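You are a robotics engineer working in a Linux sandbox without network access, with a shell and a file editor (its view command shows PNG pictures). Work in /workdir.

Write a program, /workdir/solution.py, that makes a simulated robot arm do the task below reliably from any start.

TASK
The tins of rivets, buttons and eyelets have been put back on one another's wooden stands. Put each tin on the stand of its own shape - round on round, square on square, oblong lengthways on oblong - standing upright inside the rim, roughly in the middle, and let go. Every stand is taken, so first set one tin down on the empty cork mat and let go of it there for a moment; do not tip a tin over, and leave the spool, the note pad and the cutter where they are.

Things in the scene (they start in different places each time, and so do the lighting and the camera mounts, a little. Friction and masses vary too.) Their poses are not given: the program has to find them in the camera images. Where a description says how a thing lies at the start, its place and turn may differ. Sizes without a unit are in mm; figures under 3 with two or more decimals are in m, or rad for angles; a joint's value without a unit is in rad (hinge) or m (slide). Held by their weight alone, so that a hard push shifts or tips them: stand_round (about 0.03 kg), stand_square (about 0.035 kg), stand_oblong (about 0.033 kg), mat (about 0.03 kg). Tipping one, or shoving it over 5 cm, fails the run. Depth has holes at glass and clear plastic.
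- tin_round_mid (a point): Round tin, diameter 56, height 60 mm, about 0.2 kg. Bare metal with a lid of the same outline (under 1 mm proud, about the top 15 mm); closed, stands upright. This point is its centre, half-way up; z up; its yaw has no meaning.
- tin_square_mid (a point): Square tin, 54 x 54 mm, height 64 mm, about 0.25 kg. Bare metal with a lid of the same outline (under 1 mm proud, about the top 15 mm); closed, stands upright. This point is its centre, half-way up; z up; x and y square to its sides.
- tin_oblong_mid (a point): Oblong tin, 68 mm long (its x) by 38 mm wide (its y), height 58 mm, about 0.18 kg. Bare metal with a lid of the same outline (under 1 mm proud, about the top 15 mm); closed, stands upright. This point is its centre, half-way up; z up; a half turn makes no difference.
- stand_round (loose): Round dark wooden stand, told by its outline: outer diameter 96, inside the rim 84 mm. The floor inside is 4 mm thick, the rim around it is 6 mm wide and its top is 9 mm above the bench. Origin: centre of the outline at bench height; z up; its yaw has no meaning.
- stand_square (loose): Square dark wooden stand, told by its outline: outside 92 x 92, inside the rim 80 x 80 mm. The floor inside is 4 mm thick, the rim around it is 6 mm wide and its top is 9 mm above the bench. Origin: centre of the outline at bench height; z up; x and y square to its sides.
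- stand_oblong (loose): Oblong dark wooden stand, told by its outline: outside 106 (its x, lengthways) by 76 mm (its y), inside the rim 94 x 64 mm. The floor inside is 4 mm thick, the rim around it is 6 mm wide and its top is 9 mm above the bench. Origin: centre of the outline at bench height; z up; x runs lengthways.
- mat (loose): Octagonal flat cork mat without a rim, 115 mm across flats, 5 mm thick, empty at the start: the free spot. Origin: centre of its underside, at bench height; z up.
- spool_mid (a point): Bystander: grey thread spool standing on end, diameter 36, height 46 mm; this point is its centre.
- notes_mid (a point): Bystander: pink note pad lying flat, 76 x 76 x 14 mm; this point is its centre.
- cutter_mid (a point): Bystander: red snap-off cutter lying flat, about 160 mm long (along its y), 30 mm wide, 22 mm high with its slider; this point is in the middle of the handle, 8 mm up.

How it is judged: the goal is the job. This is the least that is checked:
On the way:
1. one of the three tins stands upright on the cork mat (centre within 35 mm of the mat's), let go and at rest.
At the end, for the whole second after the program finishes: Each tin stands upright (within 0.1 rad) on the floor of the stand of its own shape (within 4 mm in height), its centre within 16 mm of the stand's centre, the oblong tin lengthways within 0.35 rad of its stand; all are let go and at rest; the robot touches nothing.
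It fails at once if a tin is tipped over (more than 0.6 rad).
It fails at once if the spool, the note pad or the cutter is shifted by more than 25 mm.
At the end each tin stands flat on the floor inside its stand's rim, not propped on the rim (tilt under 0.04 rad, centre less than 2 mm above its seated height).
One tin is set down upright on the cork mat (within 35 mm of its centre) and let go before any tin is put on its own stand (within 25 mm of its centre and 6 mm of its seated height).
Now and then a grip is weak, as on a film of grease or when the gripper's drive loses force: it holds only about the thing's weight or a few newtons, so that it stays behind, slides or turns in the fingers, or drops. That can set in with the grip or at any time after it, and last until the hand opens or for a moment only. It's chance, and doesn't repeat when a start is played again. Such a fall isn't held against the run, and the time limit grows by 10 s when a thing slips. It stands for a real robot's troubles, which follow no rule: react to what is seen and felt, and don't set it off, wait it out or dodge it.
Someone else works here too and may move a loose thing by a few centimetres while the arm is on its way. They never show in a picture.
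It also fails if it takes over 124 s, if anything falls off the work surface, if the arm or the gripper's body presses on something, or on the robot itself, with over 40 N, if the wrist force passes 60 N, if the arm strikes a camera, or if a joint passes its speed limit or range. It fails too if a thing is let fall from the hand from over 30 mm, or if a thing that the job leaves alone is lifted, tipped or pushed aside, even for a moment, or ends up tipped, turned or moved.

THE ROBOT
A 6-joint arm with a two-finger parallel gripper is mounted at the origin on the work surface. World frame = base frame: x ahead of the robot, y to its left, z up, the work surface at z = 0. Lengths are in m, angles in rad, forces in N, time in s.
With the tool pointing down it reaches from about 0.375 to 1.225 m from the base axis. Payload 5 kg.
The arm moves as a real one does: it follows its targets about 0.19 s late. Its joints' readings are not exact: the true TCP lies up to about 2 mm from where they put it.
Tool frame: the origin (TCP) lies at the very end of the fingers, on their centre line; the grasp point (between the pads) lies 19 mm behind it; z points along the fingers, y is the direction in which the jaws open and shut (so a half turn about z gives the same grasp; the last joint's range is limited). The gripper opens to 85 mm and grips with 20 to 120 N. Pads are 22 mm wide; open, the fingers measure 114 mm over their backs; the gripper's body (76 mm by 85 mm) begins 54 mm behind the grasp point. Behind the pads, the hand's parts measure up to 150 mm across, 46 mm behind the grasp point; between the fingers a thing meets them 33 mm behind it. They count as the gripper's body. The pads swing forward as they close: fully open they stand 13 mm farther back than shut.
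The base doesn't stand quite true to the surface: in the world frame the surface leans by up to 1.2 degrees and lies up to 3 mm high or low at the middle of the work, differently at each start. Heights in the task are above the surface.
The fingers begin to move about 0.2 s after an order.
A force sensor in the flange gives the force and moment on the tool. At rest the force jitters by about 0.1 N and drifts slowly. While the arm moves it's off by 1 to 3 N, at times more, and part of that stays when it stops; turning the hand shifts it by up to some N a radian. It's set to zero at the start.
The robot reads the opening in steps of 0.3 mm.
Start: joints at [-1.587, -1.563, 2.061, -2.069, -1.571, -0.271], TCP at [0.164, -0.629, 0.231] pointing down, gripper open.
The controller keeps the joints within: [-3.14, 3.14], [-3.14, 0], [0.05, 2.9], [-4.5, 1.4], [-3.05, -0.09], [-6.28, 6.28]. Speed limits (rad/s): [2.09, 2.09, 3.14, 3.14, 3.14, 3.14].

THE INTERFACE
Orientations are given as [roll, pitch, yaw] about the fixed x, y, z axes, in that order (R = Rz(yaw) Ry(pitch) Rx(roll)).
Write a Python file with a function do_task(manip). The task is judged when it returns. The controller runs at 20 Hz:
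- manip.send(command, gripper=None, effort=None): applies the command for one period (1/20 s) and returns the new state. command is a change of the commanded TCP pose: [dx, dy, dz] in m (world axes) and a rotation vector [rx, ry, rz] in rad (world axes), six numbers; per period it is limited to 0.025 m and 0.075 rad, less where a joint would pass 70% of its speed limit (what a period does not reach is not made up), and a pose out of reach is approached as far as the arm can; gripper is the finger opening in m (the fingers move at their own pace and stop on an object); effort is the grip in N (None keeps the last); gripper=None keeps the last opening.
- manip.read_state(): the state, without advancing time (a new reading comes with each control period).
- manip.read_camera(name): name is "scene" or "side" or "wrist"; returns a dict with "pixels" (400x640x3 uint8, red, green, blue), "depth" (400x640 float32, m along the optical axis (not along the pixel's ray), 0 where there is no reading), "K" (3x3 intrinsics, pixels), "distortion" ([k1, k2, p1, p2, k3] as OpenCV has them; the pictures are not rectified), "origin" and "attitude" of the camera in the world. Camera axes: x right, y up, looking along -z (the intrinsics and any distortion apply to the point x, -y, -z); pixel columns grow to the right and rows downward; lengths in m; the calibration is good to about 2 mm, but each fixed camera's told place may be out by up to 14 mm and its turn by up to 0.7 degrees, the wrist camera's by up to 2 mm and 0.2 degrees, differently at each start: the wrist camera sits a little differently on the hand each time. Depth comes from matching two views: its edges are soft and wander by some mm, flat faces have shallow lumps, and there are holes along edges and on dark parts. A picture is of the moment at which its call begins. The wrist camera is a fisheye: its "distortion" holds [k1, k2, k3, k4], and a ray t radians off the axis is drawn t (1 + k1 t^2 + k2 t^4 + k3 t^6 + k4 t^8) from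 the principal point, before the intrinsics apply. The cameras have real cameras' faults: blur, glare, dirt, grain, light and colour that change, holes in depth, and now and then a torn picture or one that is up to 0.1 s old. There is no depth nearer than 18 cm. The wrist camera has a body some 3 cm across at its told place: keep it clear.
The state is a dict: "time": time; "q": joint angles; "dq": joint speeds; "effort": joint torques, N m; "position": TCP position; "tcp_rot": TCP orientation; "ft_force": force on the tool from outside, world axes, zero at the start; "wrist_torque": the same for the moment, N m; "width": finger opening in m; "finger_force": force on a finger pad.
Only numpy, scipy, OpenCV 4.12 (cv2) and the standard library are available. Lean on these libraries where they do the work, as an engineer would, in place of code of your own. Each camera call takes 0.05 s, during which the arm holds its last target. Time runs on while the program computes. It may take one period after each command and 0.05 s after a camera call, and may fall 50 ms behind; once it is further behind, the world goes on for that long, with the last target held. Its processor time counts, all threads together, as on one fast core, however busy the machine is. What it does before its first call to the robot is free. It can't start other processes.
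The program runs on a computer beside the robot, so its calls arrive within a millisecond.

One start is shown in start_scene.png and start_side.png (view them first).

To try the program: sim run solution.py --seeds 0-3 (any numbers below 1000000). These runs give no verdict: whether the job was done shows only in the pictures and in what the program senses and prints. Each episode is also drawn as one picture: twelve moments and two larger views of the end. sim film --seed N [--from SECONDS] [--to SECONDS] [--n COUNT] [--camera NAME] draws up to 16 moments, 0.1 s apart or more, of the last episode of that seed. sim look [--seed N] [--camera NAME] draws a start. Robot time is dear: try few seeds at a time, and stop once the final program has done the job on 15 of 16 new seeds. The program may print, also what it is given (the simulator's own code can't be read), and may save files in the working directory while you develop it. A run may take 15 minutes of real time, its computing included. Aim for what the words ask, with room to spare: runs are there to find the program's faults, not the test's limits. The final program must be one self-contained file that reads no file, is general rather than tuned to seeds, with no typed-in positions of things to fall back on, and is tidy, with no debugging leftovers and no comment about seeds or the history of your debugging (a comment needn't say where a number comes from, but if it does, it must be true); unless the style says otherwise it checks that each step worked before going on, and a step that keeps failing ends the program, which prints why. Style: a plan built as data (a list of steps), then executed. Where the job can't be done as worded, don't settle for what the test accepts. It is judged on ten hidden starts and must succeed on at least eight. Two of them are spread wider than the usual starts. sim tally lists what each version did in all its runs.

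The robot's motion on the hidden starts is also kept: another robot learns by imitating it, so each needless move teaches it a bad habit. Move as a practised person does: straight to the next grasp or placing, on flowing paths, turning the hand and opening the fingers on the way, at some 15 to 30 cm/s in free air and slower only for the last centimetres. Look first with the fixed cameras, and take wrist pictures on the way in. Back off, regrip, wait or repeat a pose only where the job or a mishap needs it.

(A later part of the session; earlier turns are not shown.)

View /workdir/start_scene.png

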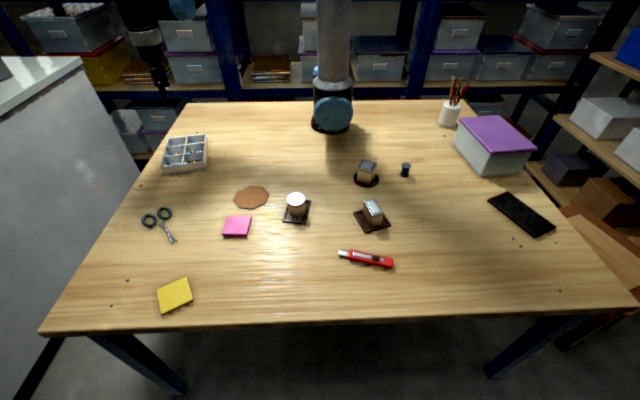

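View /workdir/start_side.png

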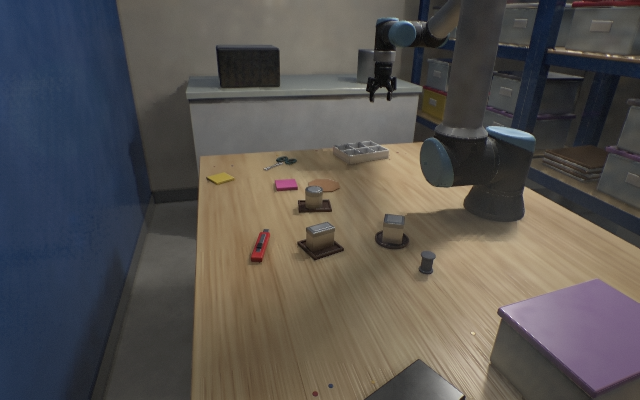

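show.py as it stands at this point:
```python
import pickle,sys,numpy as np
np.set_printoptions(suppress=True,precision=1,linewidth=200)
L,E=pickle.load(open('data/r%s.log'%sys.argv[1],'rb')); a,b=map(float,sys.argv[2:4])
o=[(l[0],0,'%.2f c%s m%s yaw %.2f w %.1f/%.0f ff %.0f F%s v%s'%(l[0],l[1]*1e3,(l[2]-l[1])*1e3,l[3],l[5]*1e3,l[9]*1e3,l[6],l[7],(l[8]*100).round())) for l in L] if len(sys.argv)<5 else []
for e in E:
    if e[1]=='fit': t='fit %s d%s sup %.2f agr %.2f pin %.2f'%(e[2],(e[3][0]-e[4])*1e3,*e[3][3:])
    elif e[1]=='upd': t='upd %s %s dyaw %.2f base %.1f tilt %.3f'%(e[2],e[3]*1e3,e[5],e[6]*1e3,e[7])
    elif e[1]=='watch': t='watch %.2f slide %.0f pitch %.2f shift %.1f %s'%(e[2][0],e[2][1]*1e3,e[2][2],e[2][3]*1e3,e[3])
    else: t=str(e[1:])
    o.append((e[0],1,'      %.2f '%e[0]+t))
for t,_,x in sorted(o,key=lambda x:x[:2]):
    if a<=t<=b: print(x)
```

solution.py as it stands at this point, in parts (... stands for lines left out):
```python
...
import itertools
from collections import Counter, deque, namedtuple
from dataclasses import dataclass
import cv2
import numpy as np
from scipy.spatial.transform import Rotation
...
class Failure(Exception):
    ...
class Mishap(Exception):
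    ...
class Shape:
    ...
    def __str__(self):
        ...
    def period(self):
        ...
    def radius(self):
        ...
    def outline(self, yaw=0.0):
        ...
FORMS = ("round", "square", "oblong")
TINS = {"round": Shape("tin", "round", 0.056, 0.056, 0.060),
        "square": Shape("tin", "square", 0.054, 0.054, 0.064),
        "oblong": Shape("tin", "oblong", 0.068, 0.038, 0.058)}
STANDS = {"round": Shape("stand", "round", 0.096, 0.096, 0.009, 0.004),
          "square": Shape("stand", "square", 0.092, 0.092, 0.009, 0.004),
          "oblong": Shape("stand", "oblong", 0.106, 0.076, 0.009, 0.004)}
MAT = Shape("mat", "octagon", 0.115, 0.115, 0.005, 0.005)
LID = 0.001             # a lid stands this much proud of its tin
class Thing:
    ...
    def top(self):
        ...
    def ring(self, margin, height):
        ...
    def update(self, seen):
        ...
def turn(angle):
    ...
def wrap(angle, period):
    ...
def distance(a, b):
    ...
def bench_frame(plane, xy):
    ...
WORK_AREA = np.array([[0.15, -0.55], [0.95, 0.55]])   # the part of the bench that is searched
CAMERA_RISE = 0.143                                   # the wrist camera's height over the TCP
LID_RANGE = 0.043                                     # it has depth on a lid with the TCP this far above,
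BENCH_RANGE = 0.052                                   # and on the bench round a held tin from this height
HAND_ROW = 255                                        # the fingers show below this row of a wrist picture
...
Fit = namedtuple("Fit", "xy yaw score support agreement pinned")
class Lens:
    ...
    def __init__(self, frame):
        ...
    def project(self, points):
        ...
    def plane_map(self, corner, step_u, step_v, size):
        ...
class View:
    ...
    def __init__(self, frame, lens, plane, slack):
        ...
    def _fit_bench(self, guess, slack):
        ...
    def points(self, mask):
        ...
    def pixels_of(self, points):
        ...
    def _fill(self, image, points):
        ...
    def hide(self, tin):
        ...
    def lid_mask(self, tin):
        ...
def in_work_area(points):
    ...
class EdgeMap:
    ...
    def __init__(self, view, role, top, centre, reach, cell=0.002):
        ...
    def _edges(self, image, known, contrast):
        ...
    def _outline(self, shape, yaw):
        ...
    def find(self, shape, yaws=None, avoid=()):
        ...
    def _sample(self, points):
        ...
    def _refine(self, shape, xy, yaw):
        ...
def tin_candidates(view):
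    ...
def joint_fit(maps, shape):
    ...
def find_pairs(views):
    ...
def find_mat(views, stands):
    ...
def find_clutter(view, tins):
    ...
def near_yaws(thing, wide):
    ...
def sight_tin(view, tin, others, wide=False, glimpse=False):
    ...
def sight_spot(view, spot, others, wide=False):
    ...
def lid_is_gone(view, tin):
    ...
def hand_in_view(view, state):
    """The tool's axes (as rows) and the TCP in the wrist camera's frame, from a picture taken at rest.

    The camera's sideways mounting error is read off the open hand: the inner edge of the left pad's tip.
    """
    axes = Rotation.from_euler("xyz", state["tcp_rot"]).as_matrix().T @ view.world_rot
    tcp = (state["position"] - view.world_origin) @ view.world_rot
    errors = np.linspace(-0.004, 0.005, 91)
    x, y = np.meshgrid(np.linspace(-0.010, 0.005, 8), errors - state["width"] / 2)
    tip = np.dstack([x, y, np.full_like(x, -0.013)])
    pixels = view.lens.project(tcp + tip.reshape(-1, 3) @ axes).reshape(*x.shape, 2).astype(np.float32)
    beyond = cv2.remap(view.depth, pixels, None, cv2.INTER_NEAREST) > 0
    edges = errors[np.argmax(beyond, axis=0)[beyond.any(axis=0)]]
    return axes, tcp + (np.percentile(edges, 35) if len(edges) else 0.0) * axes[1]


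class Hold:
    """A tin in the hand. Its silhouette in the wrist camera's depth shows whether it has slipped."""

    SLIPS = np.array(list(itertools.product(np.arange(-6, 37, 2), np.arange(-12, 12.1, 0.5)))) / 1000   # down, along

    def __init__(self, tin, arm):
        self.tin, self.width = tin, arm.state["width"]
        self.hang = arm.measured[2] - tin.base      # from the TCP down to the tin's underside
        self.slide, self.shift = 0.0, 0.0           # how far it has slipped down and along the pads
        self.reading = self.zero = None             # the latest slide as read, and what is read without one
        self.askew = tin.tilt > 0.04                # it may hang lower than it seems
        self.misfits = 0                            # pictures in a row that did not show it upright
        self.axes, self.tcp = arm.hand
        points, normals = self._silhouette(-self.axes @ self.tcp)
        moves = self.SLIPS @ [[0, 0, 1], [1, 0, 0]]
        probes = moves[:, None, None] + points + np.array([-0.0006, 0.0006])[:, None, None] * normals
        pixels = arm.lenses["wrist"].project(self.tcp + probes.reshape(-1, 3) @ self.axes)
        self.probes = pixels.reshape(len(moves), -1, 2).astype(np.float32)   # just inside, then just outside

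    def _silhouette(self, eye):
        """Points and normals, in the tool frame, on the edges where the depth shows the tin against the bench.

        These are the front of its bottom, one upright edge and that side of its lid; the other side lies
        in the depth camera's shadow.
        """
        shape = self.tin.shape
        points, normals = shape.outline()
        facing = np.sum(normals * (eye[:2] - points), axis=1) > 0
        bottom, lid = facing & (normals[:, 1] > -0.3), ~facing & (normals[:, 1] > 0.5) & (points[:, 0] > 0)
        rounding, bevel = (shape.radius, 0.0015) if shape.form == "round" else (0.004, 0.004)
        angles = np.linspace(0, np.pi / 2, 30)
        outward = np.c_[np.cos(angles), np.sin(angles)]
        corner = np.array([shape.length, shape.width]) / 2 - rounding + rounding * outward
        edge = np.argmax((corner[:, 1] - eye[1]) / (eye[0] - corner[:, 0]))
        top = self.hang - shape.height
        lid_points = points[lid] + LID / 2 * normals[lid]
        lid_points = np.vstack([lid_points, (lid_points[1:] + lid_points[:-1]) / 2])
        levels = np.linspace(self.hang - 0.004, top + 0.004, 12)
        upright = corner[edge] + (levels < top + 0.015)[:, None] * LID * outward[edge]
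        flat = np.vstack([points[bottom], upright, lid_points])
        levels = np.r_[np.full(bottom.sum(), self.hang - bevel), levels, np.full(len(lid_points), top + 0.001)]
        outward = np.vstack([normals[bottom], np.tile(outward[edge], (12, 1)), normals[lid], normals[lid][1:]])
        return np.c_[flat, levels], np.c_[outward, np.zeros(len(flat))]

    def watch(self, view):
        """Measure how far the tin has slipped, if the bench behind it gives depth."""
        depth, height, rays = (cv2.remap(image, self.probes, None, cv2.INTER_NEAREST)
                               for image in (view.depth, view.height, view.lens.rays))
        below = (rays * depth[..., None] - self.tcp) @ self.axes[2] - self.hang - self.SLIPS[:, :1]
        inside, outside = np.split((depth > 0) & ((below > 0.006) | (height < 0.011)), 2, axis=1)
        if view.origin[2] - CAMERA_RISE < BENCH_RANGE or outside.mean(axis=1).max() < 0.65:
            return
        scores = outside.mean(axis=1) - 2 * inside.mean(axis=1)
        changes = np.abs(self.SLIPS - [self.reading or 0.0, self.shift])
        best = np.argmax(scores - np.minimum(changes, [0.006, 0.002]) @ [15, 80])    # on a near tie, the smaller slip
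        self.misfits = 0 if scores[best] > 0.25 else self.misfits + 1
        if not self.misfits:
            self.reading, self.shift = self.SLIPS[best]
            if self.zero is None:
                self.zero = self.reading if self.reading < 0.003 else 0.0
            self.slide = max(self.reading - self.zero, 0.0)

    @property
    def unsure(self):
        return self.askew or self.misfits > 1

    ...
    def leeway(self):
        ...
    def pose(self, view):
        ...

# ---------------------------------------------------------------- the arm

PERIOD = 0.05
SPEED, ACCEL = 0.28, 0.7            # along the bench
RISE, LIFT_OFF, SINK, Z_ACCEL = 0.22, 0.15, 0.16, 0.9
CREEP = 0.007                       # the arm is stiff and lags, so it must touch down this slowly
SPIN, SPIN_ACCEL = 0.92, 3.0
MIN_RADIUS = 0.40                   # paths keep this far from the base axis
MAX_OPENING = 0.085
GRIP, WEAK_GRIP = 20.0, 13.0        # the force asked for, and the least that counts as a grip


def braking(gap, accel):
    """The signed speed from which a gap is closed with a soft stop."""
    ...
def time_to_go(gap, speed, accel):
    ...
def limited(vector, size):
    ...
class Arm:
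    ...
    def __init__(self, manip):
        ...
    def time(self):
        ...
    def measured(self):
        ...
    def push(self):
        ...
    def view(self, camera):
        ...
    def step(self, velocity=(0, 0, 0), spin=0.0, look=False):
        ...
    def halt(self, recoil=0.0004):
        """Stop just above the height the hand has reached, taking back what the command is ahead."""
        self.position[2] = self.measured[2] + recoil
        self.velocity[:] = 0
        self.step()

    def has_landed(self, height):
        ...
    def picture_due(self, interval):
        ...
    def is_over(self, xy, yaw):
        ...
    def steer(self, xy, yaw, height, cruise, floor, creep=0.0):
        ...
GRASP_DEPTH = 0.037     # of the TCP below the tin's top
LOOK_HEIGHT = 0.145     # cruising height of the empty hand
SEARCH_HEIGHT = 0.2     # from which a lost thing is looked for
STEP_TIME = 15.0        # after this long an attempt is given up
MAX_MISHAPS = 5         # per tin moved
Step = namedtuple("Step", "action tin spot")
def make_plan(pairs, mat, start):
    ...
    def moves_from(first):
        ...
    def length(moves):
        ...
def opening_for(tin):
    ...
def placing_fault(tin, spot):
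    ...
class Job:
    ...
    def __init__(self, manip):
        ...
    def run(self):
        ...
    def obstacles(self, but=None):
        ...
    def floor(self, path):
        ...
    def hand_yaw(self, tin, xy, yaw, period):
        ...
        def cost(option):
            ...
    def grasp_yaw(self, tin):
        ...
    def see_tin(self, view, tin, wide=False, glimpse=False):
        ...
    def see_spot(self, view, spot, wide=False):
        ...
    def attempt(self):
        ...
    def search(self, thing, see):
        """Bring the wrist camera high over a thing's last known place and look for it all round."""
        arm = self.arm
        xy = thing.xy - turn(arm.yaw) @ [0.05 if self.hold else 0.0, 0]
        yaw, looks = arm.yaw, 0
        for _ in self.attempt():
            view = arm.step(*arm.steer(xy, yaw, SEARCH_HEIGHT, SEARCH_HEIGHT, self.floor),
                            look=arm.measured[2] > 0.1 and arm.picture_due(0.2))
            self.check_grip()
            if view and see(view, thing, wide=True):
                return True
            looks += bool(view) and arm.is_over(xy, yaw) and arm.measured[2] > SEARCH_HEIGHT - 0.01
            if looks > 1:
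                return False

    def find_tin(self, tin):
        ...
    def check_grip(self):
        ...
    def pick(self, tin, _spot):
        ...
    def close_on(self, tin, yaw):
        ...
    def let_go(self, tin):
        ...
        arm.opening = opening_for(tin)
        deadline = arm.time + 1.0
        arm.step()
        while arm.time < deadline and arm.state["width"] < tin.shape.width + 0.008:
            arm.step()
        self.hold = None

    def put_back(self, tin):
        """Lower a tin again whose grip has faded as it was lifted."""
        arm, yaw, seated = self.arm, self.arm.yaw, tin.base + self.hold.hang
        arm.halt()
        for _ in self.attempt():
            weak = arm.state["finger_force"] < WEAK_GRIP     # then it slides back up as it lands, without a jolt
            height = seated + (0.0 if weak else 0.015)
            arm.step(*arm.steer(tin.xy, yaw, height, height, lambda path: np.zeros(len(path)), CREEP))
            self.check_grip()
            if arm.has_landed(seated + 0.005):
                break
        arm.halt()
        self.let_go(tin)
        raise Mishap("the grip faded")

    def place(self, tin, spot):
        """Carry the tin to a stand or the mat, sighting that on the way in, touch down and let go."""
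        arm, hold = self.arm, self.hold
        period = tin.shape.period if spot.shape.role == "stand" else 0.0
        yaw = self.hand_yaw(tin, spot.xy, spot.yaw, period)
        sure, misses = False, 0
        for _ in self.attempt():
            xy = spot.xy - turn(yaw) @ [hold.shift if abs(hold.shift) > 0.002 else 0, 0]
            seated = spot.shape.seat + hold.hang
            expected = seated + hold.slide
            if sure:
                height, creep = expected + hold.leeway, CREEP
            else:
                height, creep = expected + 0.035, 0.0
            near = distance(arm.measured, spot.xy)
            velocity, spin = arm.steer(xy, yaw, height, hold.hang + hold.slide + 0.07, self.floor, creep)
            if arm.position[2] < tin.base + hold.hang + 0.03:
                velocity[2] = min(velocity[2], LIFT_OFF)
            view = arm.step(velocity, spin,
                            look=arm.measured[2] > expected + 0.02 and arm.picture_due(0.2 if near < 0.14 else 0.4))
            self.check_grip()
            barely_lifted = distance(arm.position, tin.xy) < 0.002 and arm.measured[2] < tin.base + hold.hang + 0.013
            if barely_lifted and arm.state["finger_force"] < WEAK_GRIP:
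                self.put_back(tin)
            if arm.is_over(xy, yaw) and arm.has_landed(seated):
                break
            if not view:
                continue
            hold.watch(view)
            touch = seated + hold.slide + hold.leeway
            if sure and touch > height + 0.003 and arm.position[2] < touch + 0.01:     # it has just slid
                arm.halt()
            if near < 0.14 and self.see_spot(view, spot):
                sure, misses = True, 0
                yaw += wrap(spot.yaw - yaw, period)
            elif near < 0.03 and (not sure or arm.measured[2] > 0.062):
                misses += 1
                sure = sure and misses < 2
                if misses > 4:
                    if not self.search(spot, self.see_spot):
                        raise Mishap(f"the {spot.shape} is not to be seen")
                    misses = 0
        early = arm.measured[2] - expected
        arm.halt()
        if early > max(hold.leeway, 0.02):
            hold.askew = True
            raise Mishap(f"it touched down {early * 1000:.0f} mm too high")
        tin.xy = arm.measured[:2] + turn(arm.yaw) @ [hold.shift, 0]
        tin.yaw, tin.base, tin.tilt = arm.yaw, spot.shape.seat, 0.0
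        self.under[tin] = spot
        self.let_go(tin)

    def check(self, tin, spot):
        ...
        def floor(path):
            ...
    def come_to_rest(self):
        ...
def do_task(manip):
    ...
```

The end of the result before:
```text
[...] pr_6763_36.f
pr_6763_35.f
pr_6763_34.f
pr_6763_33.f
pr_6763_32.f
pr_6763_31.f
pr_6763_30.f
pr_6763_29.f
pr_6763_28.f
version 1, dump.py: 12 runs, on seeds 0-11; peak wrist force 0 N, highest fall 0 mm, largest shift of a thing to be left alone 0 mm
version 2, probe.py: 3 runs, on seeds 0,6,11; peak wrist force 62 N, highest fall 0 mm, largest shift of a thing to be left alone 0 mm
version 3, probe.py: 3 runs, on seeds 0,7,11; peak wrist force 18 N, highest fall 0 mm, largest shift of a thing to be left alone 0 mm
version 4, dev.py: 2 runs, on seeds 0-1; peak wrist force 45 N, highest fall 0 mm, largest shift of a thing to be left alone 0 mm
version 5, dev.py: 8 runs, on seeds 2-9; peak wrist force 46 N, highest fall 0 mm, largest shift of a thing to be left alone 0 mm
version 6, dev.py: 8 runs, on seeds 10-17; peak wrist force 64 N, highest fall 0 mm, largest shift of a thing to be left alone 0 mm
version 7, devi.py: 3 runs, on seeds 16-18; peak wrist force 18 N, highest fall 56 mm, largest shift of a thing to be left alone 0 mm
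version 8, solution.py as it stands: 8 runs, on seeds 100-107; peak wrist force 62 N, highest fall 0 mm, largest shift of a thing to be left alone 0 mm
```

```bash
cd /workdir; cat > fades.py <<'E'
import pickle,glob,numpy as np
for f in sorted(glob.glob('data/r*.log')):
    L,E=pickle.load(open(f,'rb'))
    last=-9
    for a,b in zip(L,L[1:]):
        if a[6]>=13 and b[6]<13 and b[9]==0 and b[0]-last>1: print(f,round(b[0],2)); last=b[0]
E
python3 fades.py; sim film --seed 102 --from 12.4 --to 12.92 --n 6 --camera wrist
```

```text
data/r65731.log 18.74
data/r67437.log 3.49
data/r67437.log 5.54
data/r67560.log 17.09
data/r68451.log 18.82
data/r68718.log 10.98
data/r69749.log 15.26
data/r69842.log 18.18
data/r71205.log 9.07
data/r71205.log 10.97
data/r71470.log 22.66
picture: /workdir/pics/part_2_102.png
```

```bash
cd /workdir; for x in "65731 18.3 19.7" "67437 3.2 3.8" "67437 5.2 6" "68718 10.6 11.8" "69749 14.9 15.9" "71205 8.7 9.6" "71470 22.3 23.4"; do echo == $x; python3 show.py $x | grep -v -e fit -e upd; done
```

View /workdir/pics/part_2_102.png

```text
== 65731 18.3 19.7
18.34 c[553.5   2.   24.9] m[-0.1  0.   1.3] yaw -0.04 w 56.9/0 ff 0 F[1.6 3.9 0.5] v[-0.  0. -0.]
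18.39 c[553.5   2.   24.9] m[-0.1  0.   0.8] yaw -0.04 w 49.6/0 ff 0 F[1.6 3.8 0.3] v[-0.  0. -0.]
18.44 c[553.5   2.   24.9] m[-0.   0.   0.5] yaw -0.04 w 42.0/0 ff 0 F[0.9 4.  0.6] v[-0.  0. -0.]
18.49 c[553.5   2.   24.9] m[ 0.1 -0.1  0.4] yaw -0.04 w 37.8/0 ff 22 F[0.7 4.5 4.2] v[-0.  0. -0.]
18.59 c[553.5   2.   24.9] m[ 0.3 -0.1  0.4] yaw -0.04 w 37.8/0 ff 23 F[-1.4  4.6  9.3] v[0. 0. 0.]
      18.59 ('done', 'pick', 'oblong tin', np.float64(0.021373292017020543), 0.037822999999999996)
18.64 c[553.5   2.   32. ] m[ 0.3 -0.1 -6.7] yaw -0.04 w 37.8/0 ff 23 F[-1.1  4.4  9.6] v[0. 0. 9.]
18.69 c[553.5   2.   39.8] m[  0.1  -0.  -14.3] yaw -0.04 w 37.8/0 ff 21 F[ 1.3  3.7 -2.8] v[ 0.  0. 16.]
18.74 c[553.5   2.   50.8] m[ -0.3   0.1 -23.3] yaw -0.04 w 37.8/0 ff 12 F[ 1.   3.1 -2.5] v[ 0.  0. 22.]
18.79 c[555.6   0.8  60.4] m[ -2.5   1.3 -28.5] yaw -0.03 w 37.8/0 ff 9 F[ 1.   4.4 -2. ] v[ 4. -2. 19.]
18.84 c[559.9  -1.6  68.2] m[ -6.5   3.6 -29.8] yaw -0.01 w 37.8/0 ff 7 F[ 0.5  4.9 -1.4] v[ 9. -5. 16.]
18.89 c[566.3  -5.3  74.3] m[-11.9   6.7 -28.3] yaw 0.01 w 37.8/0 ff 5 F[-0.5  4.5  0.2] v[13. -7. 12.]
18.99 c[580.6 -13.5  81.2] m[-20.   11.6 -19.7] yaw 0.03 w 34.7/0 ff 0 F[-1.8  5.4 -0.7] v[ 19. -11.   9.]
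      18.99 watch 0.75 slide 30 pitch 0.00 shift -4.0 False
19.04 c[590.2 -18.9  95.2] m[-23.3  13.5 -26.8] yaw 0.03 w 26.7/0 ff 0 F[1.4 3.2 0.7] v[13. -7. 19.]
19.09 c[594.3 -21.6 106.2] m[-21.5  12.8 -31.7] yaw 0.03 w 18.7/70 ff 0 F[ 0.8  4.  -1.8] v[ 8. -5. 22.]
19.14 c[596.2 -23.4 117.2] m[-17.4  11.1 -35.6] yaw 0.03 w 10.8/70 ff 0 F[ 0.9  2.8 -2. ] v[ 4. -4. 22.]
19.19 c[595.8 -24.2 128.2] m[-11.3   8.4 -37.9] yaw 0.03 w 2.8/70 ff 0 F[ 1.1  3.1 -1.4] v[-1. -2. 22.]
19.24 c[593.2 -23.9 139.2] m[ -4.1   5.2 -39.1] yaw 0.03 w 0.0/70 ff 0 F[ 3.1  3.5 -0.4] v[-5.  1. 22.]
19.29 c[588.4 -22.6 150.2] m[  3.5   1.7 -39.8] yaw 0.03 w 5.9/70 ff 0 F[ 3.   3.8 -1.9] v[-10.   3.  22.]
19.34 c[581.4 -20.1 161.2] m[ 11.3  -2.1 -40.2] yaw 0.03 w 13.5/70 ff 0 F[ 2.2  3.8 -1.1] v[-14.   5.  22.]
19.39 c[573.1 -16.7 171.3] m[ 18.3  -5.8 -39.4] yaw 0.03 w 20.8/70 ff 0 F[ 3.3  1.4 -0.8] v[-17.   7.  20.]
19.49 c[562.6 -12.4 183.8] m[ 20.2  -7.6 -30. ] yaw 0.03 w 35.7/70 ff 0 F[ 1.9  3.4 -0.1] v[-14.   6.  17.]
19.62 c[555.1  -9.3 192.3] m[ 14.1  -5.5 -16.8] yaw 0.03 w 55.5/70 ff 0 F[-0.1  4.4  1.2] v[-10.   4.  11.]
19.68 c[551.9  -8.  195.6] m[ 14.1  -5.6 -16.1] yaw 0.03 w 63.2/70 ff 0 F[0.4 2.7 0.1] v[-6.  3.  7.]
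== 67437 3.2 3.8
3.24 c[ 403.6 -250.3   25. ] m[ 0.2 -0.2  0.4] yaw -0.12 w 37.8/0 ff 22 F[-3.2  1.6  9.2] v[0. 0. 0.]
      3.24 ('done', 'pick', 'oblong tin', np.float64(0.021355411533497282), 0.037822999999999996)
3.29 c[ 403.6 -250.3   28.1] m[ 0.2 -0.3 -2.8] yaw -0.12 w 37.8/0 ff 22 F[-3.3  1.5 10.1] v[0. 0. 6.]
3.34 c[ 403.6 -250.3   34.4] m[ 0.1 -0.2 -9. ] yaw -0.12 w 37.8/0 ff 21 F[-2.  -0.1 -1.7] v[ 0.  0. 13.]
3.39 c[ 403.6 -250.3   43.9] m[ -0.1   0.1 -17.5] yaw -0.12 w 37.8/0 ff 20 F[-2.  -0.  -2.5] v[ 0.  0. 19.]
3.49 c[ 403.6 -250.3   60.4] m[ -0.3   0.2 -25.6] yaw -0.12 w 37.8/0 ff 5 F[-2.1 -0.1 -3.6] v[ 0.  0. 22.]
3.54 c[ 403.6 -250.3   40.4] m[-0.1  0.   2.1] yaw -0.12 w 37.8/0 ff 4 F[-3.   0.6 -0.1] v[0. 0. 0.]
      3.54 ('halt',)
3.59 c[ 403.6 -250.3   37.2] m[ 0.4 -0.4 10.7] yaw -0.12 w 37.8/0 ff 3 F[-2.8  0.7  3.7] v[ 0.  0. -6.]
3.64 c[ 403.6 -250.3   34. ] m[ 0.7 -0.7 13.5] yaw -0.12 w 37.8/0 ff 3 F[-2.9  0.2  2.2] v[ 0.  0. -7.]
3.69 c[ 403.6 -250.3   31.5] m[ 0.5 -0.5 12.8] yaw -0.12 w 37.8/0 ff 4 F[-3.5 -0.   1.1] v[ 0.  0. -5.]
3.74 c[ 403.6 -250.3   29.8] m[ 0.3 -0.3 10.9] yaw -0.12 w 37.8/0 ff 5 F[-2.8 -0.4  1.7] v[ 0.  0. -4.]
3.79 c[ 403.6 -250.3   28.6] m[ 0.2 -0.2  8.6] yaw -0.12 w 37.8/0 ff 5 F[-2.3 -0.7  0.7] v[ 0.  0. -2.]
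== 67437 5.2 6
5.24 c[ 403.6 -250.3   34.4] m[ 0.  -0.  -9.2] yaw -0.12 w 37.8/0 ff 22 F[-1.8 -0.3 -1.7] v[ 0.  0. 13.]
5.29 c[ 403.6 -250.3   43.9] m[ -0.2   0.2 -17.5] yaw -0.12 w 37.8/0 ff 21 F[-1.9 -0.4 -2.1] v[ 0.  0. 19.]
5.39 c[ 403.6 -250.3   60.4] m[ -0.3   0.3 -25.7] yaw -0.12 w 37.8/0 ff 20 F[-2.  -0.9 -2.9] v[ 0.  0. 22.]
      5.39 watch 0.00 slide 0 pitch 0.00 shift 0.0 False
5.44 c[ 404.6 -244.8   76.9] m[ -1.2  -5.3 -34.4] yaw -0.12 w 37.5/0 ff 20 F[-1.7 -0.9 -0.3] v[ 1.  7. 22.]
5.49 c[ 405.8 -238.8   86.9] m[ -2.1 -11.1 -36.6] yaw -0.12 w 37.5/0 ff 20 F[-2.2 -1.4 -3. ] v[ 2. 12. 20.]
5.54 c[ 407.4 -230.4   95.1] m[ -3.3 -17.8 -35.6] yaw -0.12 w 35.4/0 ff 0 F[-2.8 -1.8 -0.3] v[ 3. 17. 16.]
5.59 c[ 409.5 -219.6  101.7] m[ -4.6 -25.5 -32.3] yaw -0.12 w 27.4/0 ff 0 F[-2.  -2.6 -1.6] v[ 4. 22. 13.]
5.64 c[ 411.2 -211.2  111.4] m[ -5.  -28.8 -32.4] yaw -0.12 w 19.4/70 ff 0 F[-2.  -0.7  0. ] v[ 3. 17. 19.]
5.69 c[ 412.4 -205.2  122.4] m[ -4.8 -27.8 -34.5] yaw -0.12 w 11.5/70 ff 0 F[-2.  -1.2 -0.4] v[ 2. 12. 22.]
5.74 c[ 413.1 -201.6  133.4] m[ -4.  -23.8 -36.6] yaw -0.12 w 3.5/70 ff 0 F[-1.3 -0.1 -0.9] v[ 1.  7. 22.]
5.79 c[ 413.4 -200.4  144.4] m[ -3.  -17.7 -38.2] yaw -0.12 w 0.0/70 ff 0 F[-1.6  0.8 -0.4] v[ 1.  2. 22.]
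5.84 c[ 413.2 -201.6  155.4] m[ -1.6 -10.5 -39.2] yaw -0.12 w 5.9/70 ff 0 F[-2.9 -0.8 -1.5] v[-0. -2. 22.]
5.89 c[ 412.6 -205.2  166.4] m[ -0.1  -2.7 -39.8] yaw -0.12 w 13.5/70 ff 0 F[-1.3  0.8 -0. ] v[-1. -7. 22.]
5.94 c[ 411.4 -211.2  175.6] m[  1.5   5.6 -38.4] yaw -0.12 w 20.8/70 ff 0 F[-2.3  0.4 -1.4] v[ -2. -12.  18.]
== 68718 10.6 11.8
10.63 c[473.8  59.2  34.5] m[ 0.4 -0.1 -8.8] yaw -2.78 w 37.8/0 ff 21 F[ 1.5  0.9 -1.8] v[ 0.  0. 13.]
10.68 c[473.8  59.2  43.9] m[ -0.1   0.  -17.4] yaw -2.78 w 37.8/0 ff 21 F[-0.1  0.6 -3.4] v[ 0.  0. 19.]
10.78 c[473.8  59.2  60.4] m[ -0.4   0.  -25.7] yaw -2.78 w 37.8/0 ff 20 F[ 0.4  0.3 -2.6] v[ 0.  0. 22.]
      10.78 watch 0.00 slide 0 pitch 0.00 shift 0.0 False
10.83 c[472.8  53.8  73.6] m[  0.9   5.4 -31.1] yaw -2.80 w 37.5/0 ff 20 F[-0.4  0.6 -2.5] v[-1. -7. 18.]
10.88 c[471.6  47.8  79.7] m[  2.3  10.9 -29.6] yaw -2.83 w 37.5/0 ff 20 F[ 0.3  1.9 -3.5] v[ -2. -12.  12.]
10.93 c[469.9  39.4  84.2] m[  3.7  17.5 -26. ] yaw -2.86 w 37.1/0 ff 20 F[ 1.4  2.8 -2.9] v[ -3. -17.   9.]
10.98 c[467.7  28.6  87.4] m[  5.3  24.9 -21.3] yaw -2.91 w 31.6/0 ff 0 F[ 2.   3.5 -1. ] v[ -4. -22.   6.]
11.03 c[466.   20.2  93.7] m[  6.2  28.  -20.7] yaw -2.94 w 23.6/70 ff 0 F[ 0.6  1.1 -2.2] v[ -3. -17.  13.]
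11.08 c[464.8  14.2 103.2] m[  6.   27.1 -24.3] yaw -2.97 w 15.6/70 ff 0 F[1.2 1.  0.4] v[ -2. -12.  19.]
11.13 c[464.1  10.6 114.2] m[  5.1  23.1 -29.5] yaw -2.98 w 7.6/70 ff 0 F[2.9 1.  0.9] v[-1. -7. 22.]
11.18 c[463.9   9.4 125.2] m[  3.8  17.2 -33.7] yaw -2.99 w 0.7/70 ff 0 F[ 1.2 -0.5 -1.2] v[-0. -2. 22.]
11.23 c[464.2  10.5 136.2] m[  2.3  10.1 -36.5] yaw -2.98 w 6.6/70 ff 0 F[ 1.6 -0.8 -0.4] v[ 1.  2. 22.]
11.28 c[465.   14.1 147.2] m[  0.8   2.2 -38.3] yaw -2.96 w 13.9/70 ff 0 F[ 1.  -0.9 -0.6] v[ 2.  7. 22.]
11.33 c[466.2  20.1 158.2] m[ -0.8  -6.1 -39.3] yaw -2.94 w 21.5/70 ff 0 F[ 0.7 -1.2  0.8] v[ 2. 12. 22.]
11.38 c[467.9  28.4 168.8] m[ -2.4 -14.5 -39.5] yaw -2.93 w 29.1/70 ff 0 F[ 0.9 -0.7 -0.5] v[ 3. 17. 21.]
11.43 c[469.3  35.4 177.6] m[ -3.3 -19.3 -37.6] yaw -2.92 w 36.4/70 ff 0 F[ 0.5 -0.3 -0.1] v[ 3. 14. 18.]
11.53 c[471.   43.8 188.2] m[ -2.9 -18.2 -27.5] yaw -2.91 w 51.4/70 ff 0 F[ 1.6  2.3 -1.6] v[ 2. 11. 14.]
11.58 c[473.   47.  191.7] m[ -3.5 -15.6 -21.6] yaw -2.88 w 58.6/70 ff 0 F[1.9 0.7 2. ] v[3. 4. 5.]
11.63 c[473.5  47.9 190.9] m[ -3.  -11.7 -13.5] yaw -2.85 w 65.9/70 ff 0 F[1.  1.9 1.5] v[ 1.  2. -2.]
11.73 c[473.9  48.6 182.6] m[-1.4 -5.5  3.1] yaw -2.81 w 70.1/70 ff 0 F[1.5 0.9 2.4] v[  1.   1. -11.]
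11.78 c[474.7  48.8 170.6] m[-1.5 -3.6 15.1] yaw -2.78 w 70.1/70 ff 0 F[1.7 2.1 0.5] v[  1.   0. -16.]
== 69749 14.9 15.9
14.91 c[572.2 122.6  26.6] m[-0.  -0.   0.5] yaw -0.17 w 58.6/0 ff 0 F[-3.4 -0.1  0.8] v[-0. -0. -0.]
14.96 c[572.2 122.6  26.6] m[ 0.2 -0.   0.5] yaw -0.17 w 55.5/0 ff 21 F[-5.8  0.5  9.7] v[-0. -0. -0.]
15.01 c[572.2 122.6  26.6] m[ 0.3 -0.   0.5] yaw -0.17 w 55.5/0 ff 21 F[-5.7 -0.1 10.5] v[0. 0. 0.]
      15.01 ('done', 'pick', 'round tin', np.float64(0.023499821117199282), 0.05552)
15.06 c[572.2 122.6  29.8] m[ 0.4 -0.  -2.7] yaw -0.17 w 55.5/0 ff 21 F[-6.  -0.4 11.3] v[0. 0. 6.]
15.11 c[572.2 122.6  36.1] m[ 0.3 -0.  -8.8] yaw -0.17 w 55.5/0 ff 21 F[-2.7 -0.1 -0. ] v[ 0.  0. 13.]
15.16 c[572.2 122.6  45.5] m[ -0.1  -0.  -17.4] yaw -0.17 w 55.5/0 ff 22 F[-3.   0.1 -2. ] v[ 0.  0. 19.]
15.26 c[572.2 122.6  62. ] m[ -0.4  -0.  -25.7] yaw -0.17 w 55.5/0 ff 10 F[-3.2  0.3 -4.6] v[ 0.  0. 22.]
15.31 c[572.2 122.6  71.4] m[ -0.2  -0.  -27.3] yaw -0.17 w 55.5/0 ff 6 F[-3.3 -1.7 -0.2] v[-0. -0. 13.]
15.36 c[572.2 122.6  74.6] m[  0.1  -0.  -23. ] yaw -0.17 w 55.5/0 ff 3 F[-3.7 -0.3 -0.3] v[-0. -0.  6.]
15.41 c[572.2 122.6  74.5] m[  0.2  -0.  -16. ] yaw -0.17 w 53.1/0 ff 0 F[-2.3  0.6  0.2] v[-0. -0. -0.]
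15.46 c[572.2 122.6  71.4] m[ 0.4 -0.  -6.9] yaw -0.17 w 45.5/0 ff 0 F[-4.2 -0.8  0.7] v[-0. -0. -6.]
15.51 c[572.2 122.6  71.3] m[ 0.5 -0.  -2.9] yaw -0.17 w 37.8/85 ff 0 F[-3.2 -0.8  1.8] v[ 0.  0. -0.]
15.56 c[572.2 122.6  74.5] m[ 0.5 -0.  -4.3] yaw -0.17 w 29.8/85 ff 0 F[-3.5 -0.4  0.7] v[0. 0. 6.]
15.61 c[569.7 123.1  80.7] m[ 2.7 -0.4 -9.7] yaw -0.17 w 21.9/85 ff 0 F[-3.2 -0.4 -0.8] v[-5.  1. 13.]
15.66 c[564.9 123.9  90.2] m[  7.1  -1.2 -17.7] yaw -0.17 w 13.9/85 ff 0 F[-3.1  0.1 -0.6] v[-10.   2.  19.]
15.71 c[560.7 124.6 101.2] m[ 10.2  -1.8 -25.7] yaw -0.17 w 19.8/85 ff 0 F[-2.4  0.2 -1.7] v[-9.  1. 22.]
15.76 c[557.5 125.2 112.2] m[ 11.2  -2.  -31.5] yaw -0.17 w 27.1/85 ff 0 F[-2.8 -0.9 -2. ] v[-6.  1. 22.]
15.81 c[555.4 125.6 123.2] m[ 10.5  -1.9 -35.2] yaw -0.17 w 34.4/85 ff 0 F[-2.1 -1.9 -1.3] v[-4.  1. 22.]
15.86 c[554.1 125.8 134.2] m[  8.9  -1.6 -37.5] yaw -0.17 w 42.0/85 ff 0 F[-2.9 -1.5 -1.2] v[-3.  0. 22.]
== 71205 8.7 9.6
8.72 c[515.7  47.7  31.1] m[-0.1  0.   0.5] yaw 0.21 w 58.6/0 ff 0 F[ 0.2 -0.2  0.3] v[-0.  0. -0.]
8.77 c[515.7  47.7  31.1] m[ 0.1 -0.   0.4] yaw 0.21 w 53.8/0 ff 22 F[ 3.4 -0.1  1.9] v[-0.  0. -0.]
8.82 c[515.7  47.7  31.1] m[ 0.3 -0.1  0.4] yaw 0.21 w 53.8/0 ff 24 F[-2.8  0.7 11. ] v[0. 0. 0.]
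      8.82 ('done', 'pick', 'square tin', np.float64(0.02743042598814851), 0.053785)
8.87 c[515.7  47.7  34.3] m[ 0.3 -0.1 -2.7] yaw 0.21 w 53.8/0 ff 24 F[-3.8  0.5 12.2] v[0. 0. 6.]
8.92 c[515.7  47.7  40.6] m[ 0.2 -0.1 -8.9] yaw 0.21 w 53.8/0 ff 22 F[ 0.5 -0.9 -2.5] v[ 0.  0. 13.]
8.97 c[515.7  47.7  50. ] m[ -0.2   0.  -17.4] yaw 0.21 w 53.8/0 ff 21 F[ 0.1 -0.6 -2.6] v[ 0.  0. 19.]
9.07 c[515.7  47.7  66.5] m[ -0.4   0.1 -25.7] yaw 0.21 w 53.8/0 ff 10 F[ 1.7  0.4 -2.9] v[ 0.  0. 22.]
9.12 c[515.7  47.7  46.5] m[-0.2  0.   2.1] yaw 0.21 w 53.8/0 ff 7 F[ 0.5 -0.7 -0.8] v[0. 0. 0.]
      9.12 ('halt',)
9.17 c[515.7  47.7  43.4] m[ 0.5 -0.1 10.7] yaw 0.21 w 53.8/0 ff 6 F[ 0.8 -0.9  3.7] v[-0.  0. -6.]
9.22 c[515.7  47.7  40.1] m[ 0.9 -0.1 13.5] yaw 0.21 w 53.8/0 ff 6 F[ 0.3 -0.7  2.4] v[-0.  0. -6.]
9.27 c[515.7  47.7  37.7] m[ 0.7 -0.1 12.7] yaw 0.21 w 53.8/0 ff 8 F[ 1.  -1.   1.4] v[-0.  0. -5.]
9.32 c[515.7  47.7  36. ] m[ 0.4 -0.1 10.8] yaw 0.21 w 53.8/0 ff 9 F[ 0.6 -1.8  1.5] v[-0.  0. -3.]
9.37 c[515.7  47.7  34.8] m[ 0.3 -0.1  8.6] yaw 0.21 w 53.8/0 ff 10 F[ 0.1 -1.   0.1] v[-0.  0. -2.]
9.42 c[515.7  47.7  34.1] m[ 0.2 -0.1  6.5] yaw 0.21 w 53.8/0 ff 11 F[-0.1 -1.7  1.1] v[-0.  0. -1.]
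9.47 c[515.7  47.7  33.8] m[ 0.1 -0.1  4.7] yaw 0.21 w 53.8/0 ff 12 F[ 0.4 -2.   1.7] v[-0.  0. -1.]
9.52 c[515.7  47.7  33.4] m[ 0.1 -0.1  3.3] yaw 0.21 w 53.8/0 ff 13 F[ 1.1 -2.   1.6] v[-0.  0. -1.]
9.57 c[515.7  47.7  33.1] m[ 0.1 -0.1  2.5] yaw 0.21 w 53.8/0 ff 11 F[ 0.6 -1.4  1.5] v[-0.  0. -1.]
== 71470 22.3 23.4
22.31 c[576.7 -52.9  26.2] m[-0.1  0.   1. ] yaw 0.23 w 49.6/0 ff 0 F[-5.5 -3.   0.1] v[-0.  0. -0.]
22.36 c[576.7 -52.9  26.2] m[-0.   0.   0.6] yaw 0.23 w 42.0/0 ff 0 F[-5.7 -2.7  0.3] v[-0.  0. -0.]
22.41 c[576.7 -52.9  26.2] m[ 0.1 -0.   0.5] yaw 0.23 w 37.8/0 ff 23 F[-6.8 -2.1  6.3] v[-0.  0. -0.]
22.51 c[576.7 -52.9  26.2] m[ 0.2 -0.1  0.4] yaw 0.23 w 37.8/0 ff 24 F[-12.3  -0.6  16. ] v[0. 0. 0.]
      22.51 ('done', 'pick', 'oblong tin', np.float64(0.021447932028239778), 0.037822999999999996)
22.56 c[576.7 -52.9  33.3] m[ 0.2 -0.1 -6.6] yaw 0.23 w 37.8/0 ff 24 F[-12.6  -0.9  16.4] v[0. 0. 9.]
22.61 c[576.7 -52.9  41.1] m[  0.   -0.  -14.2] yaw 0.23 w 37.8/0 ff 22 F[-6.5 -3.2 -2.6] v[ 0.  0. 16.]
22.66 c[576.7 -52.9  52.1] m[ -0.3   0.1 -23.2] yaw 0.23 w 37.8/0 ff 12 F[-6.3 -3.5 -2.5] v[ 0.  0. 22.]
22.71 c[576.4 -50.5  61.5] m[ -0.1  -2.3 -28.3] yaw 0.22 w 37.5/0 ff 30 F[-4.9 -3.2 -3.6] v[-1.  5. 19.]
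22.76 c[575.7 -45.6  69.1] m[  0.6  -6.9 -29.5] yaw 0.20 w 37.5/0 ff 30 F[-6.4 -3.4 -1.7] v[-1. 10. 15.]
22.81 c[574.7 -38.3  75. ] m[  1.7 -13.4 -27.7] yaw 0.17 w 37.5/0 ff 30 F[-6.  -3.8 -2.7] v[-2. 15. 12.]
22.91 c[572.5 -21.9  81.7] m[  3.4 -23.  -18.9] yaw 0.10 w 37.5/0 ff 30 F[-6.  -5.8 -0.3] v[-3. 22.  9.]
      22.91 watch 0.61 slide 4 pitch 0.00 shift -0.5 False
22.96 c[569.7  -1.1  87.1] m[  5.4 -36.9 -17.7] yaw 0.03 w 37.5/0 ff 30 F[-6.9 -2.3 -1.7] v[-4. 28.  7.]
23.01 c[567.8  12.7  88.8] m[  6.4 -43.3 -14.1] yaw -0.02 w 37.5/0 ff 30 F[-7.1 -4.3 -2.1] v[-4. 28.  3.]
23.06 c[565.9  26.6  89.7] m[  7.  -47.  -10.5] yaw -0.06 w 37.5/0 ff 30 F[-6.5 -5.   0.1] v[-4. 28.  2.]
23.11 c[564.   40.5  90.1] m[  7.3 -48.8  -7.3] yaw -0.11 w 37.5/0 ff 30 F[-6.8 -2.8 -1.1] v[-4. 28.  1.]
23.16 c[562.2  54.4  90.3] m[  7.5 -49.7  -4.8] yaw -0.15 w 37.5/0 ff 30 F[-6.7 -1.8 -1. ] v[-4. 28.  0.]
23.21 c[560.3  68.2  90.4] m[  7.5 -50.2  -3. ] yaw -0.20 w 37.5/0 ff 30 F[-5.6 -1.7 -0.6] v[-4. 28.  0.]
23.31 c[557.5  89.   90.4] m[  6.6 -43.2  -1.1] yaw -0.26 w 37.5/0 ff 30 F[-6.1 -3.1 -2. ] v[-4. 28.  0.]
      23.31 watch 0.44 slide 8 pitch -0.15 shift -5.5 True
23.36 c[555.1 109.9  93.4] m[  7.  -49.6  -3.6] yaw -0.33 w 37.5/0 ff 30 F[-5.   1.2 -1.8] v[-3. 28.  4.]
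```

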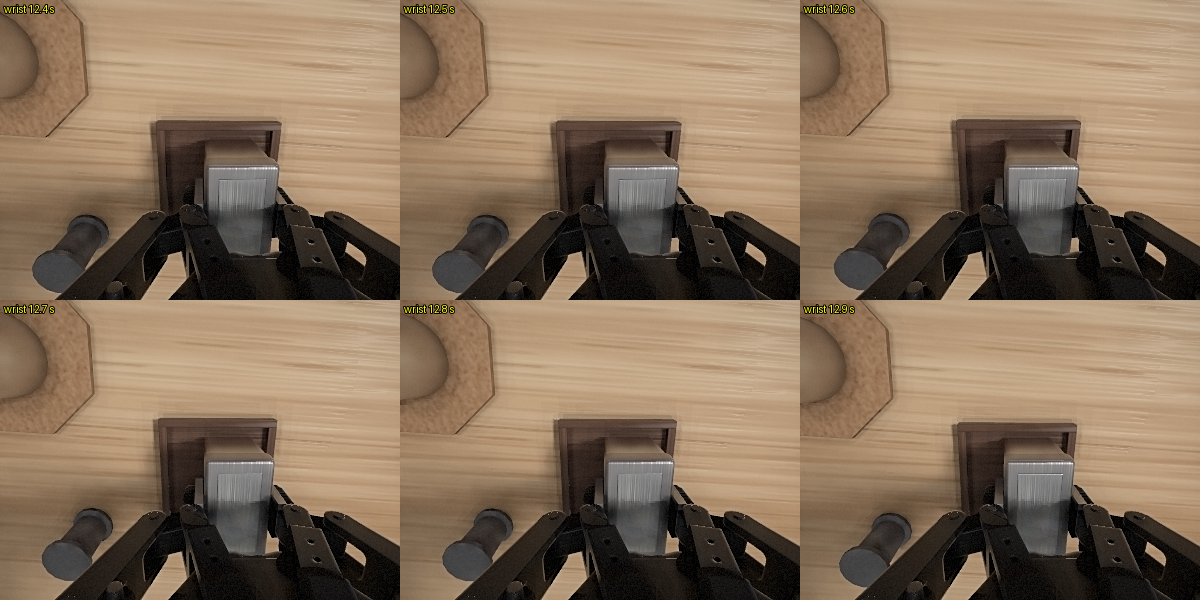

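```bash
cd /workdir; cat > lag.py <<'E'
import pickle,numpy as np
from scipy.optimize import nnls
A=[];B=[]
for tag in ['67437','71205','68718','69749']:
    L,E=pickle.load(open('data/r%s.log'%tag,'rb'))
    t=np.array([l[0] for l in L]);c=np.array([l[1][2] for l in L]);m=np.array([l[2][2] for l in L])
    for i in range(14,len(L)):
        if np.allclose(np.diff(t[i-7:i+1]),.05,atol=.003) and np.ptp(c[i-7:i+1])>.004:
            A.append(np.r_[c[i-7:i+1][::-1]-m[i-1], m[i-2]-m[i-1]]);B.append(m[i]-m[i-1])
A=np.array(A);B=np.array(B);k=np.linalg.lstsq(A,B,rcond=None)[0];print(len(B),k.round(3),np.std(A@k-B))
for n in (3,4,5,6):
  for share in (0,.3,.4,.5,.6,1):
    c=[0]*8;m=[0,0];v=0
    def adv(x):
        c.append(x);m.append(m[-1]+k@np.r_[np.array(c[::-1][:8])-m[-1],m[-2]-m[-1]])
    for i in range(n): v=min(.15,v+.063);adv(c[-1]+v*.05)
    m0,c0=m[-1],c[-1];x=m0+share*(c0-m0)
    for i in range(12):adv(x)
    print(n,share,'at detection %.1f cmd %.1f stop %.1f overshoot %.1f'%(m0*1e3,c0*1e3,x*1e3,(max(m)-x)*1e3),(np.array(m[-12:])*1e3).round(1))
E
python3 lag.py
```

```text
515 [-0.016  0.111  0.098  0.073 -0.079  0.005 -0.001 -0.001 -0.33 ] 3.8943269451721965e-05
3 0 at detection 1.3 cmd 16.9 stop 1.3 overshoot 5.8 [4.4 6.8 7.1 4.9 3.5 2.6 2.1 1.7 1.5 1.4 1.3 1.3]
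3 0.3 at detection 1.3 cmd 16.9 stop 6.0 overshoot 2.5 [4.3 7.2 8.4 7.5 7.  6.6 6.3 6.2 6.1 6.  6.  6. ]
3 0.4 at detection 1.3 cmd 16.9 stop 7.5 overshoot 1.3 [4.3 7.3 8.9 8.4 8.1 7.9 7.8 7.7 7.6 7.6 7.6 7.6]
3 0.5 at detection 1.3 cmd 16.9 stop 9.1 overshoot 0.2 [4.3 7.4 9.3 9.3 9.3 9.3 9.2 9.2 9.1 9.1 9.1 9.1]
3 0.6 at detection 1.3 cmd 16.9 stop 10.7 overshoot 0.0 [ 4.3  7.6  9.8 10.2 10.5 10.6 10.6 10.7 10.7 10.7 10.7 10.7]
3 1 at detection 1.3 cmd 16.9 stop 16.9 overshoot -0.0 [ 4.2  8.  11.6 13.8 15.1 15.9 16.4 16.6 16.8 16.9 16.9 16.9]
4 0 at detection 4.0 cmd 24.4 stop 4.0 overshoot 8.1 [ 8.9 12.2 12.2  9.1  7.2  5.9  5.1  4.7  4.4  4.2  4.2  4.1]
4 0.3 at detection 4.0 cmd 24.4 stop 10.2 overshoot 3.8 [ 8.8 12.6 13.9 12.5 11.7 11.1 10.7 10.5 10.4 10.3 10.2 10.2]
4 0.4 at detection 4.0 cmd 24.4 stop 12.2 overshoot 2.3 [ 8.8 12.8 14.5 13.7 13.2 12.8 12.6 12.4 12.3 12.3 12.3 12.2]
4 0.5 at detection 4.0 cmd 24.4 stop 14.2 overshoot 0.8 [ 8.8 12.9 15.1 14.9 14.7 14.6 14.5 14.4 14.3 14.3 14.3 14.3]
4 0.6 at detection 4.0 cmd 24.4 stop 16.3 overshoot 0.0 [ 8.8 13.1 15.7 16.  16.2 16.3 16.3 16.3 16.3 16.3 16.3 16.3]
4 1 at detection 4.0 cmd 24.4 stop 24.4 overshoot -0.0 [ 8.6 13.7 18.  20.6 22.3 23.2 23.8 24.1 24.3 24.3 24.4 24.4]
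5 0 at detection 8.5 cmd 31.9 stop 8.5 overshoot 9.8 [14.7 18.3 18.2 14.5 12.2 10.8  9.8  9.3  8.9  8.7  8.6  8.6]
5 0.3 at detection 8.5 cmd 31.9 stop 15.5 overshoot 4.7 [14.6 18.9 20.2 18.5 17.4 16.7 16.2 15.9 15.8 15.7 15.6 15.6]
5 0.4 at detection 8.5 cmd 31.9 stop 17.9 overshoot 3.0 [14.5 19.1 20.9 19.8 19.2 18.7 18.4 18.2 18.  18.  17.9 17.9]
5 0.5 at detection 8.5 cmd 31.9 stop 20.2 overshoot 1.3 [14.5 19.2 21.5 21.1 20.9 20.7 20.5 20.4 20.3 20.3 20.3 20.2]
5 0.6 at detection 8.5 cmd 31.9 stop 22.6 overshoot 0.1 [14.4 19.4 22.2 22.5 22.6 22.7 22.7 22.6 22.6 22.6 22.6 22.6]
5 1 at detection 8.5 cmd 31.9 stop 31.9 overshoot -0.0 [14.3 20.1 24.9 27.8 29.6 30.6 31.2 31.5 31.7 31.8 31.9 31.9]
6 0 at detection 14.2 cmd 39.4 stop 14.2 overshoot 10.9 [21.1 25.1 24.8 20.8 18.3 16.7 15.6 15.  14.6 14.4 14.3 14.3]
6 0.3 at detection 14.2 cmd 39.4 stop 21.8 overshoot 5.2 [21.  25.7 27.  25.1 23.9 23.1 22.5 22.2 22.  21.9 21.8 21.8]
6 0.4 at detection 14.2 cmd 39.4 stop 24.3 overshoot 3.4 [21.  25.9 27.7 26.5 25.8 25.2 24.8 24.6 24.5 24.4 24.3 24.3]
6 0.5 at detection 14.2 cmd 39.4 stop 26.8 overshoot 1.6 [20.9 26.1 28.4 27.9 27.6 27.4 27.1 27.  26.9 26.9 26.9 26.8]
6 0.6 at detection 14.2 cmd 39.4 stop 29.3 overshoot 0.2 [20.9 26.3 29.2 29.4 29.5 29.5 29.5 29.4 29.4 29.4 29.4 29.4]
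6 1 at detection 14.2 cmd 39.4 stop 39.4 overshoot -0.0 [20.7 27.  32.  35.1 37.  38.1 38.7 39.  39.2 39.3 39.4 39.4]
```

```bash
cd /workdir; cp solution.py sol_v8.py; python3 - <<'E'
s=open('solution.py').read()
def rep(a,b):
    global s
    assert s.count(a)==1,a
    s=s.replace(a,b)
rep('''        """Stop just above the height the hand has reached, taking back what the command is ahead."""
        self.position[2] = self.measured[2] + recoil
''','''        """Stop without going any lower: just above the height reached or, if rising, where the hand coasts to."""
        lead = self.position[2] - self.measured[2]
        self.position[2] = self.measured[2] + max(recoil, COASTING * lead)
''')
rep('''SPIN, SPIN_ACCEL = 0.92, 3.0
''','''COASTING = 0.6                      # the share of the command's lead that the arm covers even if stopped at once
SPIN, SPIN_ACCEL = 0.92, 3.0
''')
a=s.index('        """Lower a tin again whose grip has faded'); b=s.index('            self.check_grip()\n            if arm.has_landed(seated + 0.005)')
s=s[:a]+'''        """Set a tin down again whose grip faded as it was lifted: slowly, as it may have slid by any amount."""
        arm = self.arm
        arm.halt()
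        still = arm.time + 0.3      # stopping shakes the force reading
        for _ in self.attempt():
            arm.step([0, 0, -CREEP * (arm.time > still)])
'''+s[b:]
rep('arm.has_landed(seated + 0.005)','arm.has_landed(tin.base + self.hold.hang)')
rep('''            barely_lifted = distance(arm.position, tin.xy) < 0.002 and arm.measured[2] < tin.base + hold.hang + 0.013
            if barely_lifted and arm.state["finger_force"] < WEAK_GRIP:
                self.put_back(tin)
            if arm.is_over(xy, yaw) and arm.has_landed(seated):
                break
            if not view:
                continue
            hold.watch(view)
            touch = seated + hold.slide + hold.leeway
            if sure and touch > height + 0.003 and arm.position[2] < touch + 0.01:     # it has just slid
                arm.halt()
''','''            if arm.is_over(xy, yaw) and arm.has_landed(seated):
                break
            if view:
                hold.watch(view)
            if arm.state["finger_force"] < WEAK_GRIP:
                if distance(arm.position, tin.xy) < 0.002 and arm.measured[2] < tin.base + hold.hang + 0.013:
                    self.put_back(tin)
                hold.lose_track()
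            touch = seated + hold.slide + hold.leeway
            if sure and touch > height + 0.003 and arm.position[2] < touch + 0.01:     # it may just have slid
                arm.halt()
            if not view:
                continue
''')
rep('''    @property
    def unsure(self):''','''    def lose_track(self):
        """Take the slip as unknown until a picture shows it again."""
        self.misfits = 2

    @property
    def unsure(self):''')
open('solution.py','w').write(s)
E
grep -n -A18 "def put_back" solution.py
cat > inject2.py <<'E'

_op=Job.place; _N={'p':0}
def _place(s,t,sp):
    _N['p']+=1; _N['base']=s.arm.measured[2]; _N['armed']=True; _N['up']=False
    return _op(s,t,sp)
Job.place=_place
_cg=Job.check_grip
def _cgi(s):
    a=s.arm; n=_N['p']; lift=a.measured[2]-_N['base']
    if lift>.04: _N['up']=True
    if _N['armed'] and s.hold:
        if n==1 and lift>.003: _N['armed']=False; _N['weak']=a.time+.1; print('inject: false fade',a.time)
        if n==3 and lift>.001: _N['armed']=False; _N['weak']=a.time+.2; a.opening=s.hold.width+.002; _N['shut']=a.time+.09; print('inject: let slide',a.time)
        if n==5 and _N['up'] and lift<.03: _N['armed']=False; _N['weak']=a.time+.1; print('inject: fade on descent',a.time)
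    if _N.get('shut') and a.time>_N['shut']: a.opening=0; _N['shut']=None
    if a.time<_N.get('weak',0): a.state=dict(a.state,finger_force=5.0)
    _cg(s)
Job.check_grip=_cgi
E
cat solution.py tail.py inject2.py > devi.py; sim run devi.py --seeds 102-103
```

```text
945:    def put_back(self, tin):
946-        """Set a tin down again whose grip faded as it was lifted: slowly, as it may have slid by any amount."""
947-        arm = self.arm
948-        arm.halt()
949-        still = arm.time + 0.3      # stopping shakes the force reading
950-        for _ in self.attempt():
951-            arm.step([0, 0, -CREEP * (arm.time > still)])
952-            self.check_grip()
953-            if arm.has_landed(tin.base + self.hold.hang):
954-                break
955-        arm.halt()
956-        self.let_go(tin)
957-        raise Mishap("the grip faded")
958-
959-    def place(self, tin, spot):
960-        """Carry the tin to a stand or the mat, sighting that on the way in, touch down and let go."""
961-        arm, hold = self.arm, self.hold
962-        period = tin.shape.period if spot.shape.role == "stand" else 0.0
963-        yaw = self.hand_yaw(tin, spot.xy, spot.yaw, period)
seed 102: ran (33.52 s, 0.47 s of it while the program computed)
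  peaks (forces smoothed over 0.04 s; joint_speed as a share of its limit): {'wrist_N': 17.99, 'joint_speed': 0.47}; upsets: ['mat was moved 26 mm at 9.3 s']
  printed:
    inject: false fade 3.9333
    7.1 s, place round tin: the grip faded
    12.5 round tin on mat off 0.4 yaw 0.00 base 5.3 tilt 0.004
    12.5 s: round tin on mat, 0 mm off
    inject: let slide 14.9833
    15.9 s, place oblong tin: the grip faded
    20.4 oblong tin on oblong stand off 2.5 yaw 0.01 base 4.5 tilt 0.006
    20.4 s: oblong tin on oblong stand, 3 mm off
    inject: fade on descent 23.8833
    26.3 square tin on square stand off 1.1 yaw -0.01 base 4.6 tilt 0.011
    26.3 s: square tin on square stand, 1 mm off
    32.0 round tin on round stand off 0.8 yaw 0.00 base 4.3 tilt 0.005
    32.0 s: round tin on round stand, 1 mm off
    Each tin stands on its own stand.
    tag 69789 jumps [(10.1, 'mat', [-26.0, 14.0])] slides [(24.0, True, 0, 0.5)]
seed 103: ran (33.64 s, 0.24 s of it while the program computed)
  peaks (forces smoothed over 0.04 s; joint_speed as a share of its limit): {'wrist_N': 18.53, 'joint_speed': 0.33}; upsets: ['mat was moved 18 mm at 7.2 s']
  printed:
    inject: false fade 3.3417
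    4.9 s, place square tin: the grip faded
    10.4 square tin on mat off 0.7 yaw 0.00 base 5.1 tilt 0.008
    10.4 s: square tin on mat, 1 mm off
    inject: let slide 12.2417
    13.1 s, place round tin: the grip faded
    17.9 round tin on round stand off 1.1 yaw 0.00 base 3.9 tilt 0.002
    17.9 s: round tin on round stand, 1 mm off
    inject: fade on descent 21.6417
    26.8 oblong tin on oblong stand off 2.0 yaw 0.00 base 4.1 tilt 0.006
    26.8 s: oblong tin on oblong stand, 2 mm off
    32.2 square tin on square stand off 1.3 yaw 0.01 base 4.1 tilt 0.007
    32.2 s: square tin on square stand, 1 mm off
    Each tin stands on its own stand.
    tag 69756 jumps [] slides [(7.6, False, 6, 0.0), (7.8, False, 6, 0.0), (8.0, False, 6, 0.0), (8.2, False, 6, 0.0), (21.8, True, 0, 0.5), (22.0, True, 0, 0.5), (22.2, True, 0, 0.5), (22.4, True, 0, 0.5), (22.6, True, 0, 0.5), (22.8, True, 0, 0.5), (23.0, True, 0, 0.5)]
seed 102 drawn, picture: /workdir/pics/film_49_102.png
seed 103 drawn, picture: /workdir/pics/film_49_103.png
2 run
```

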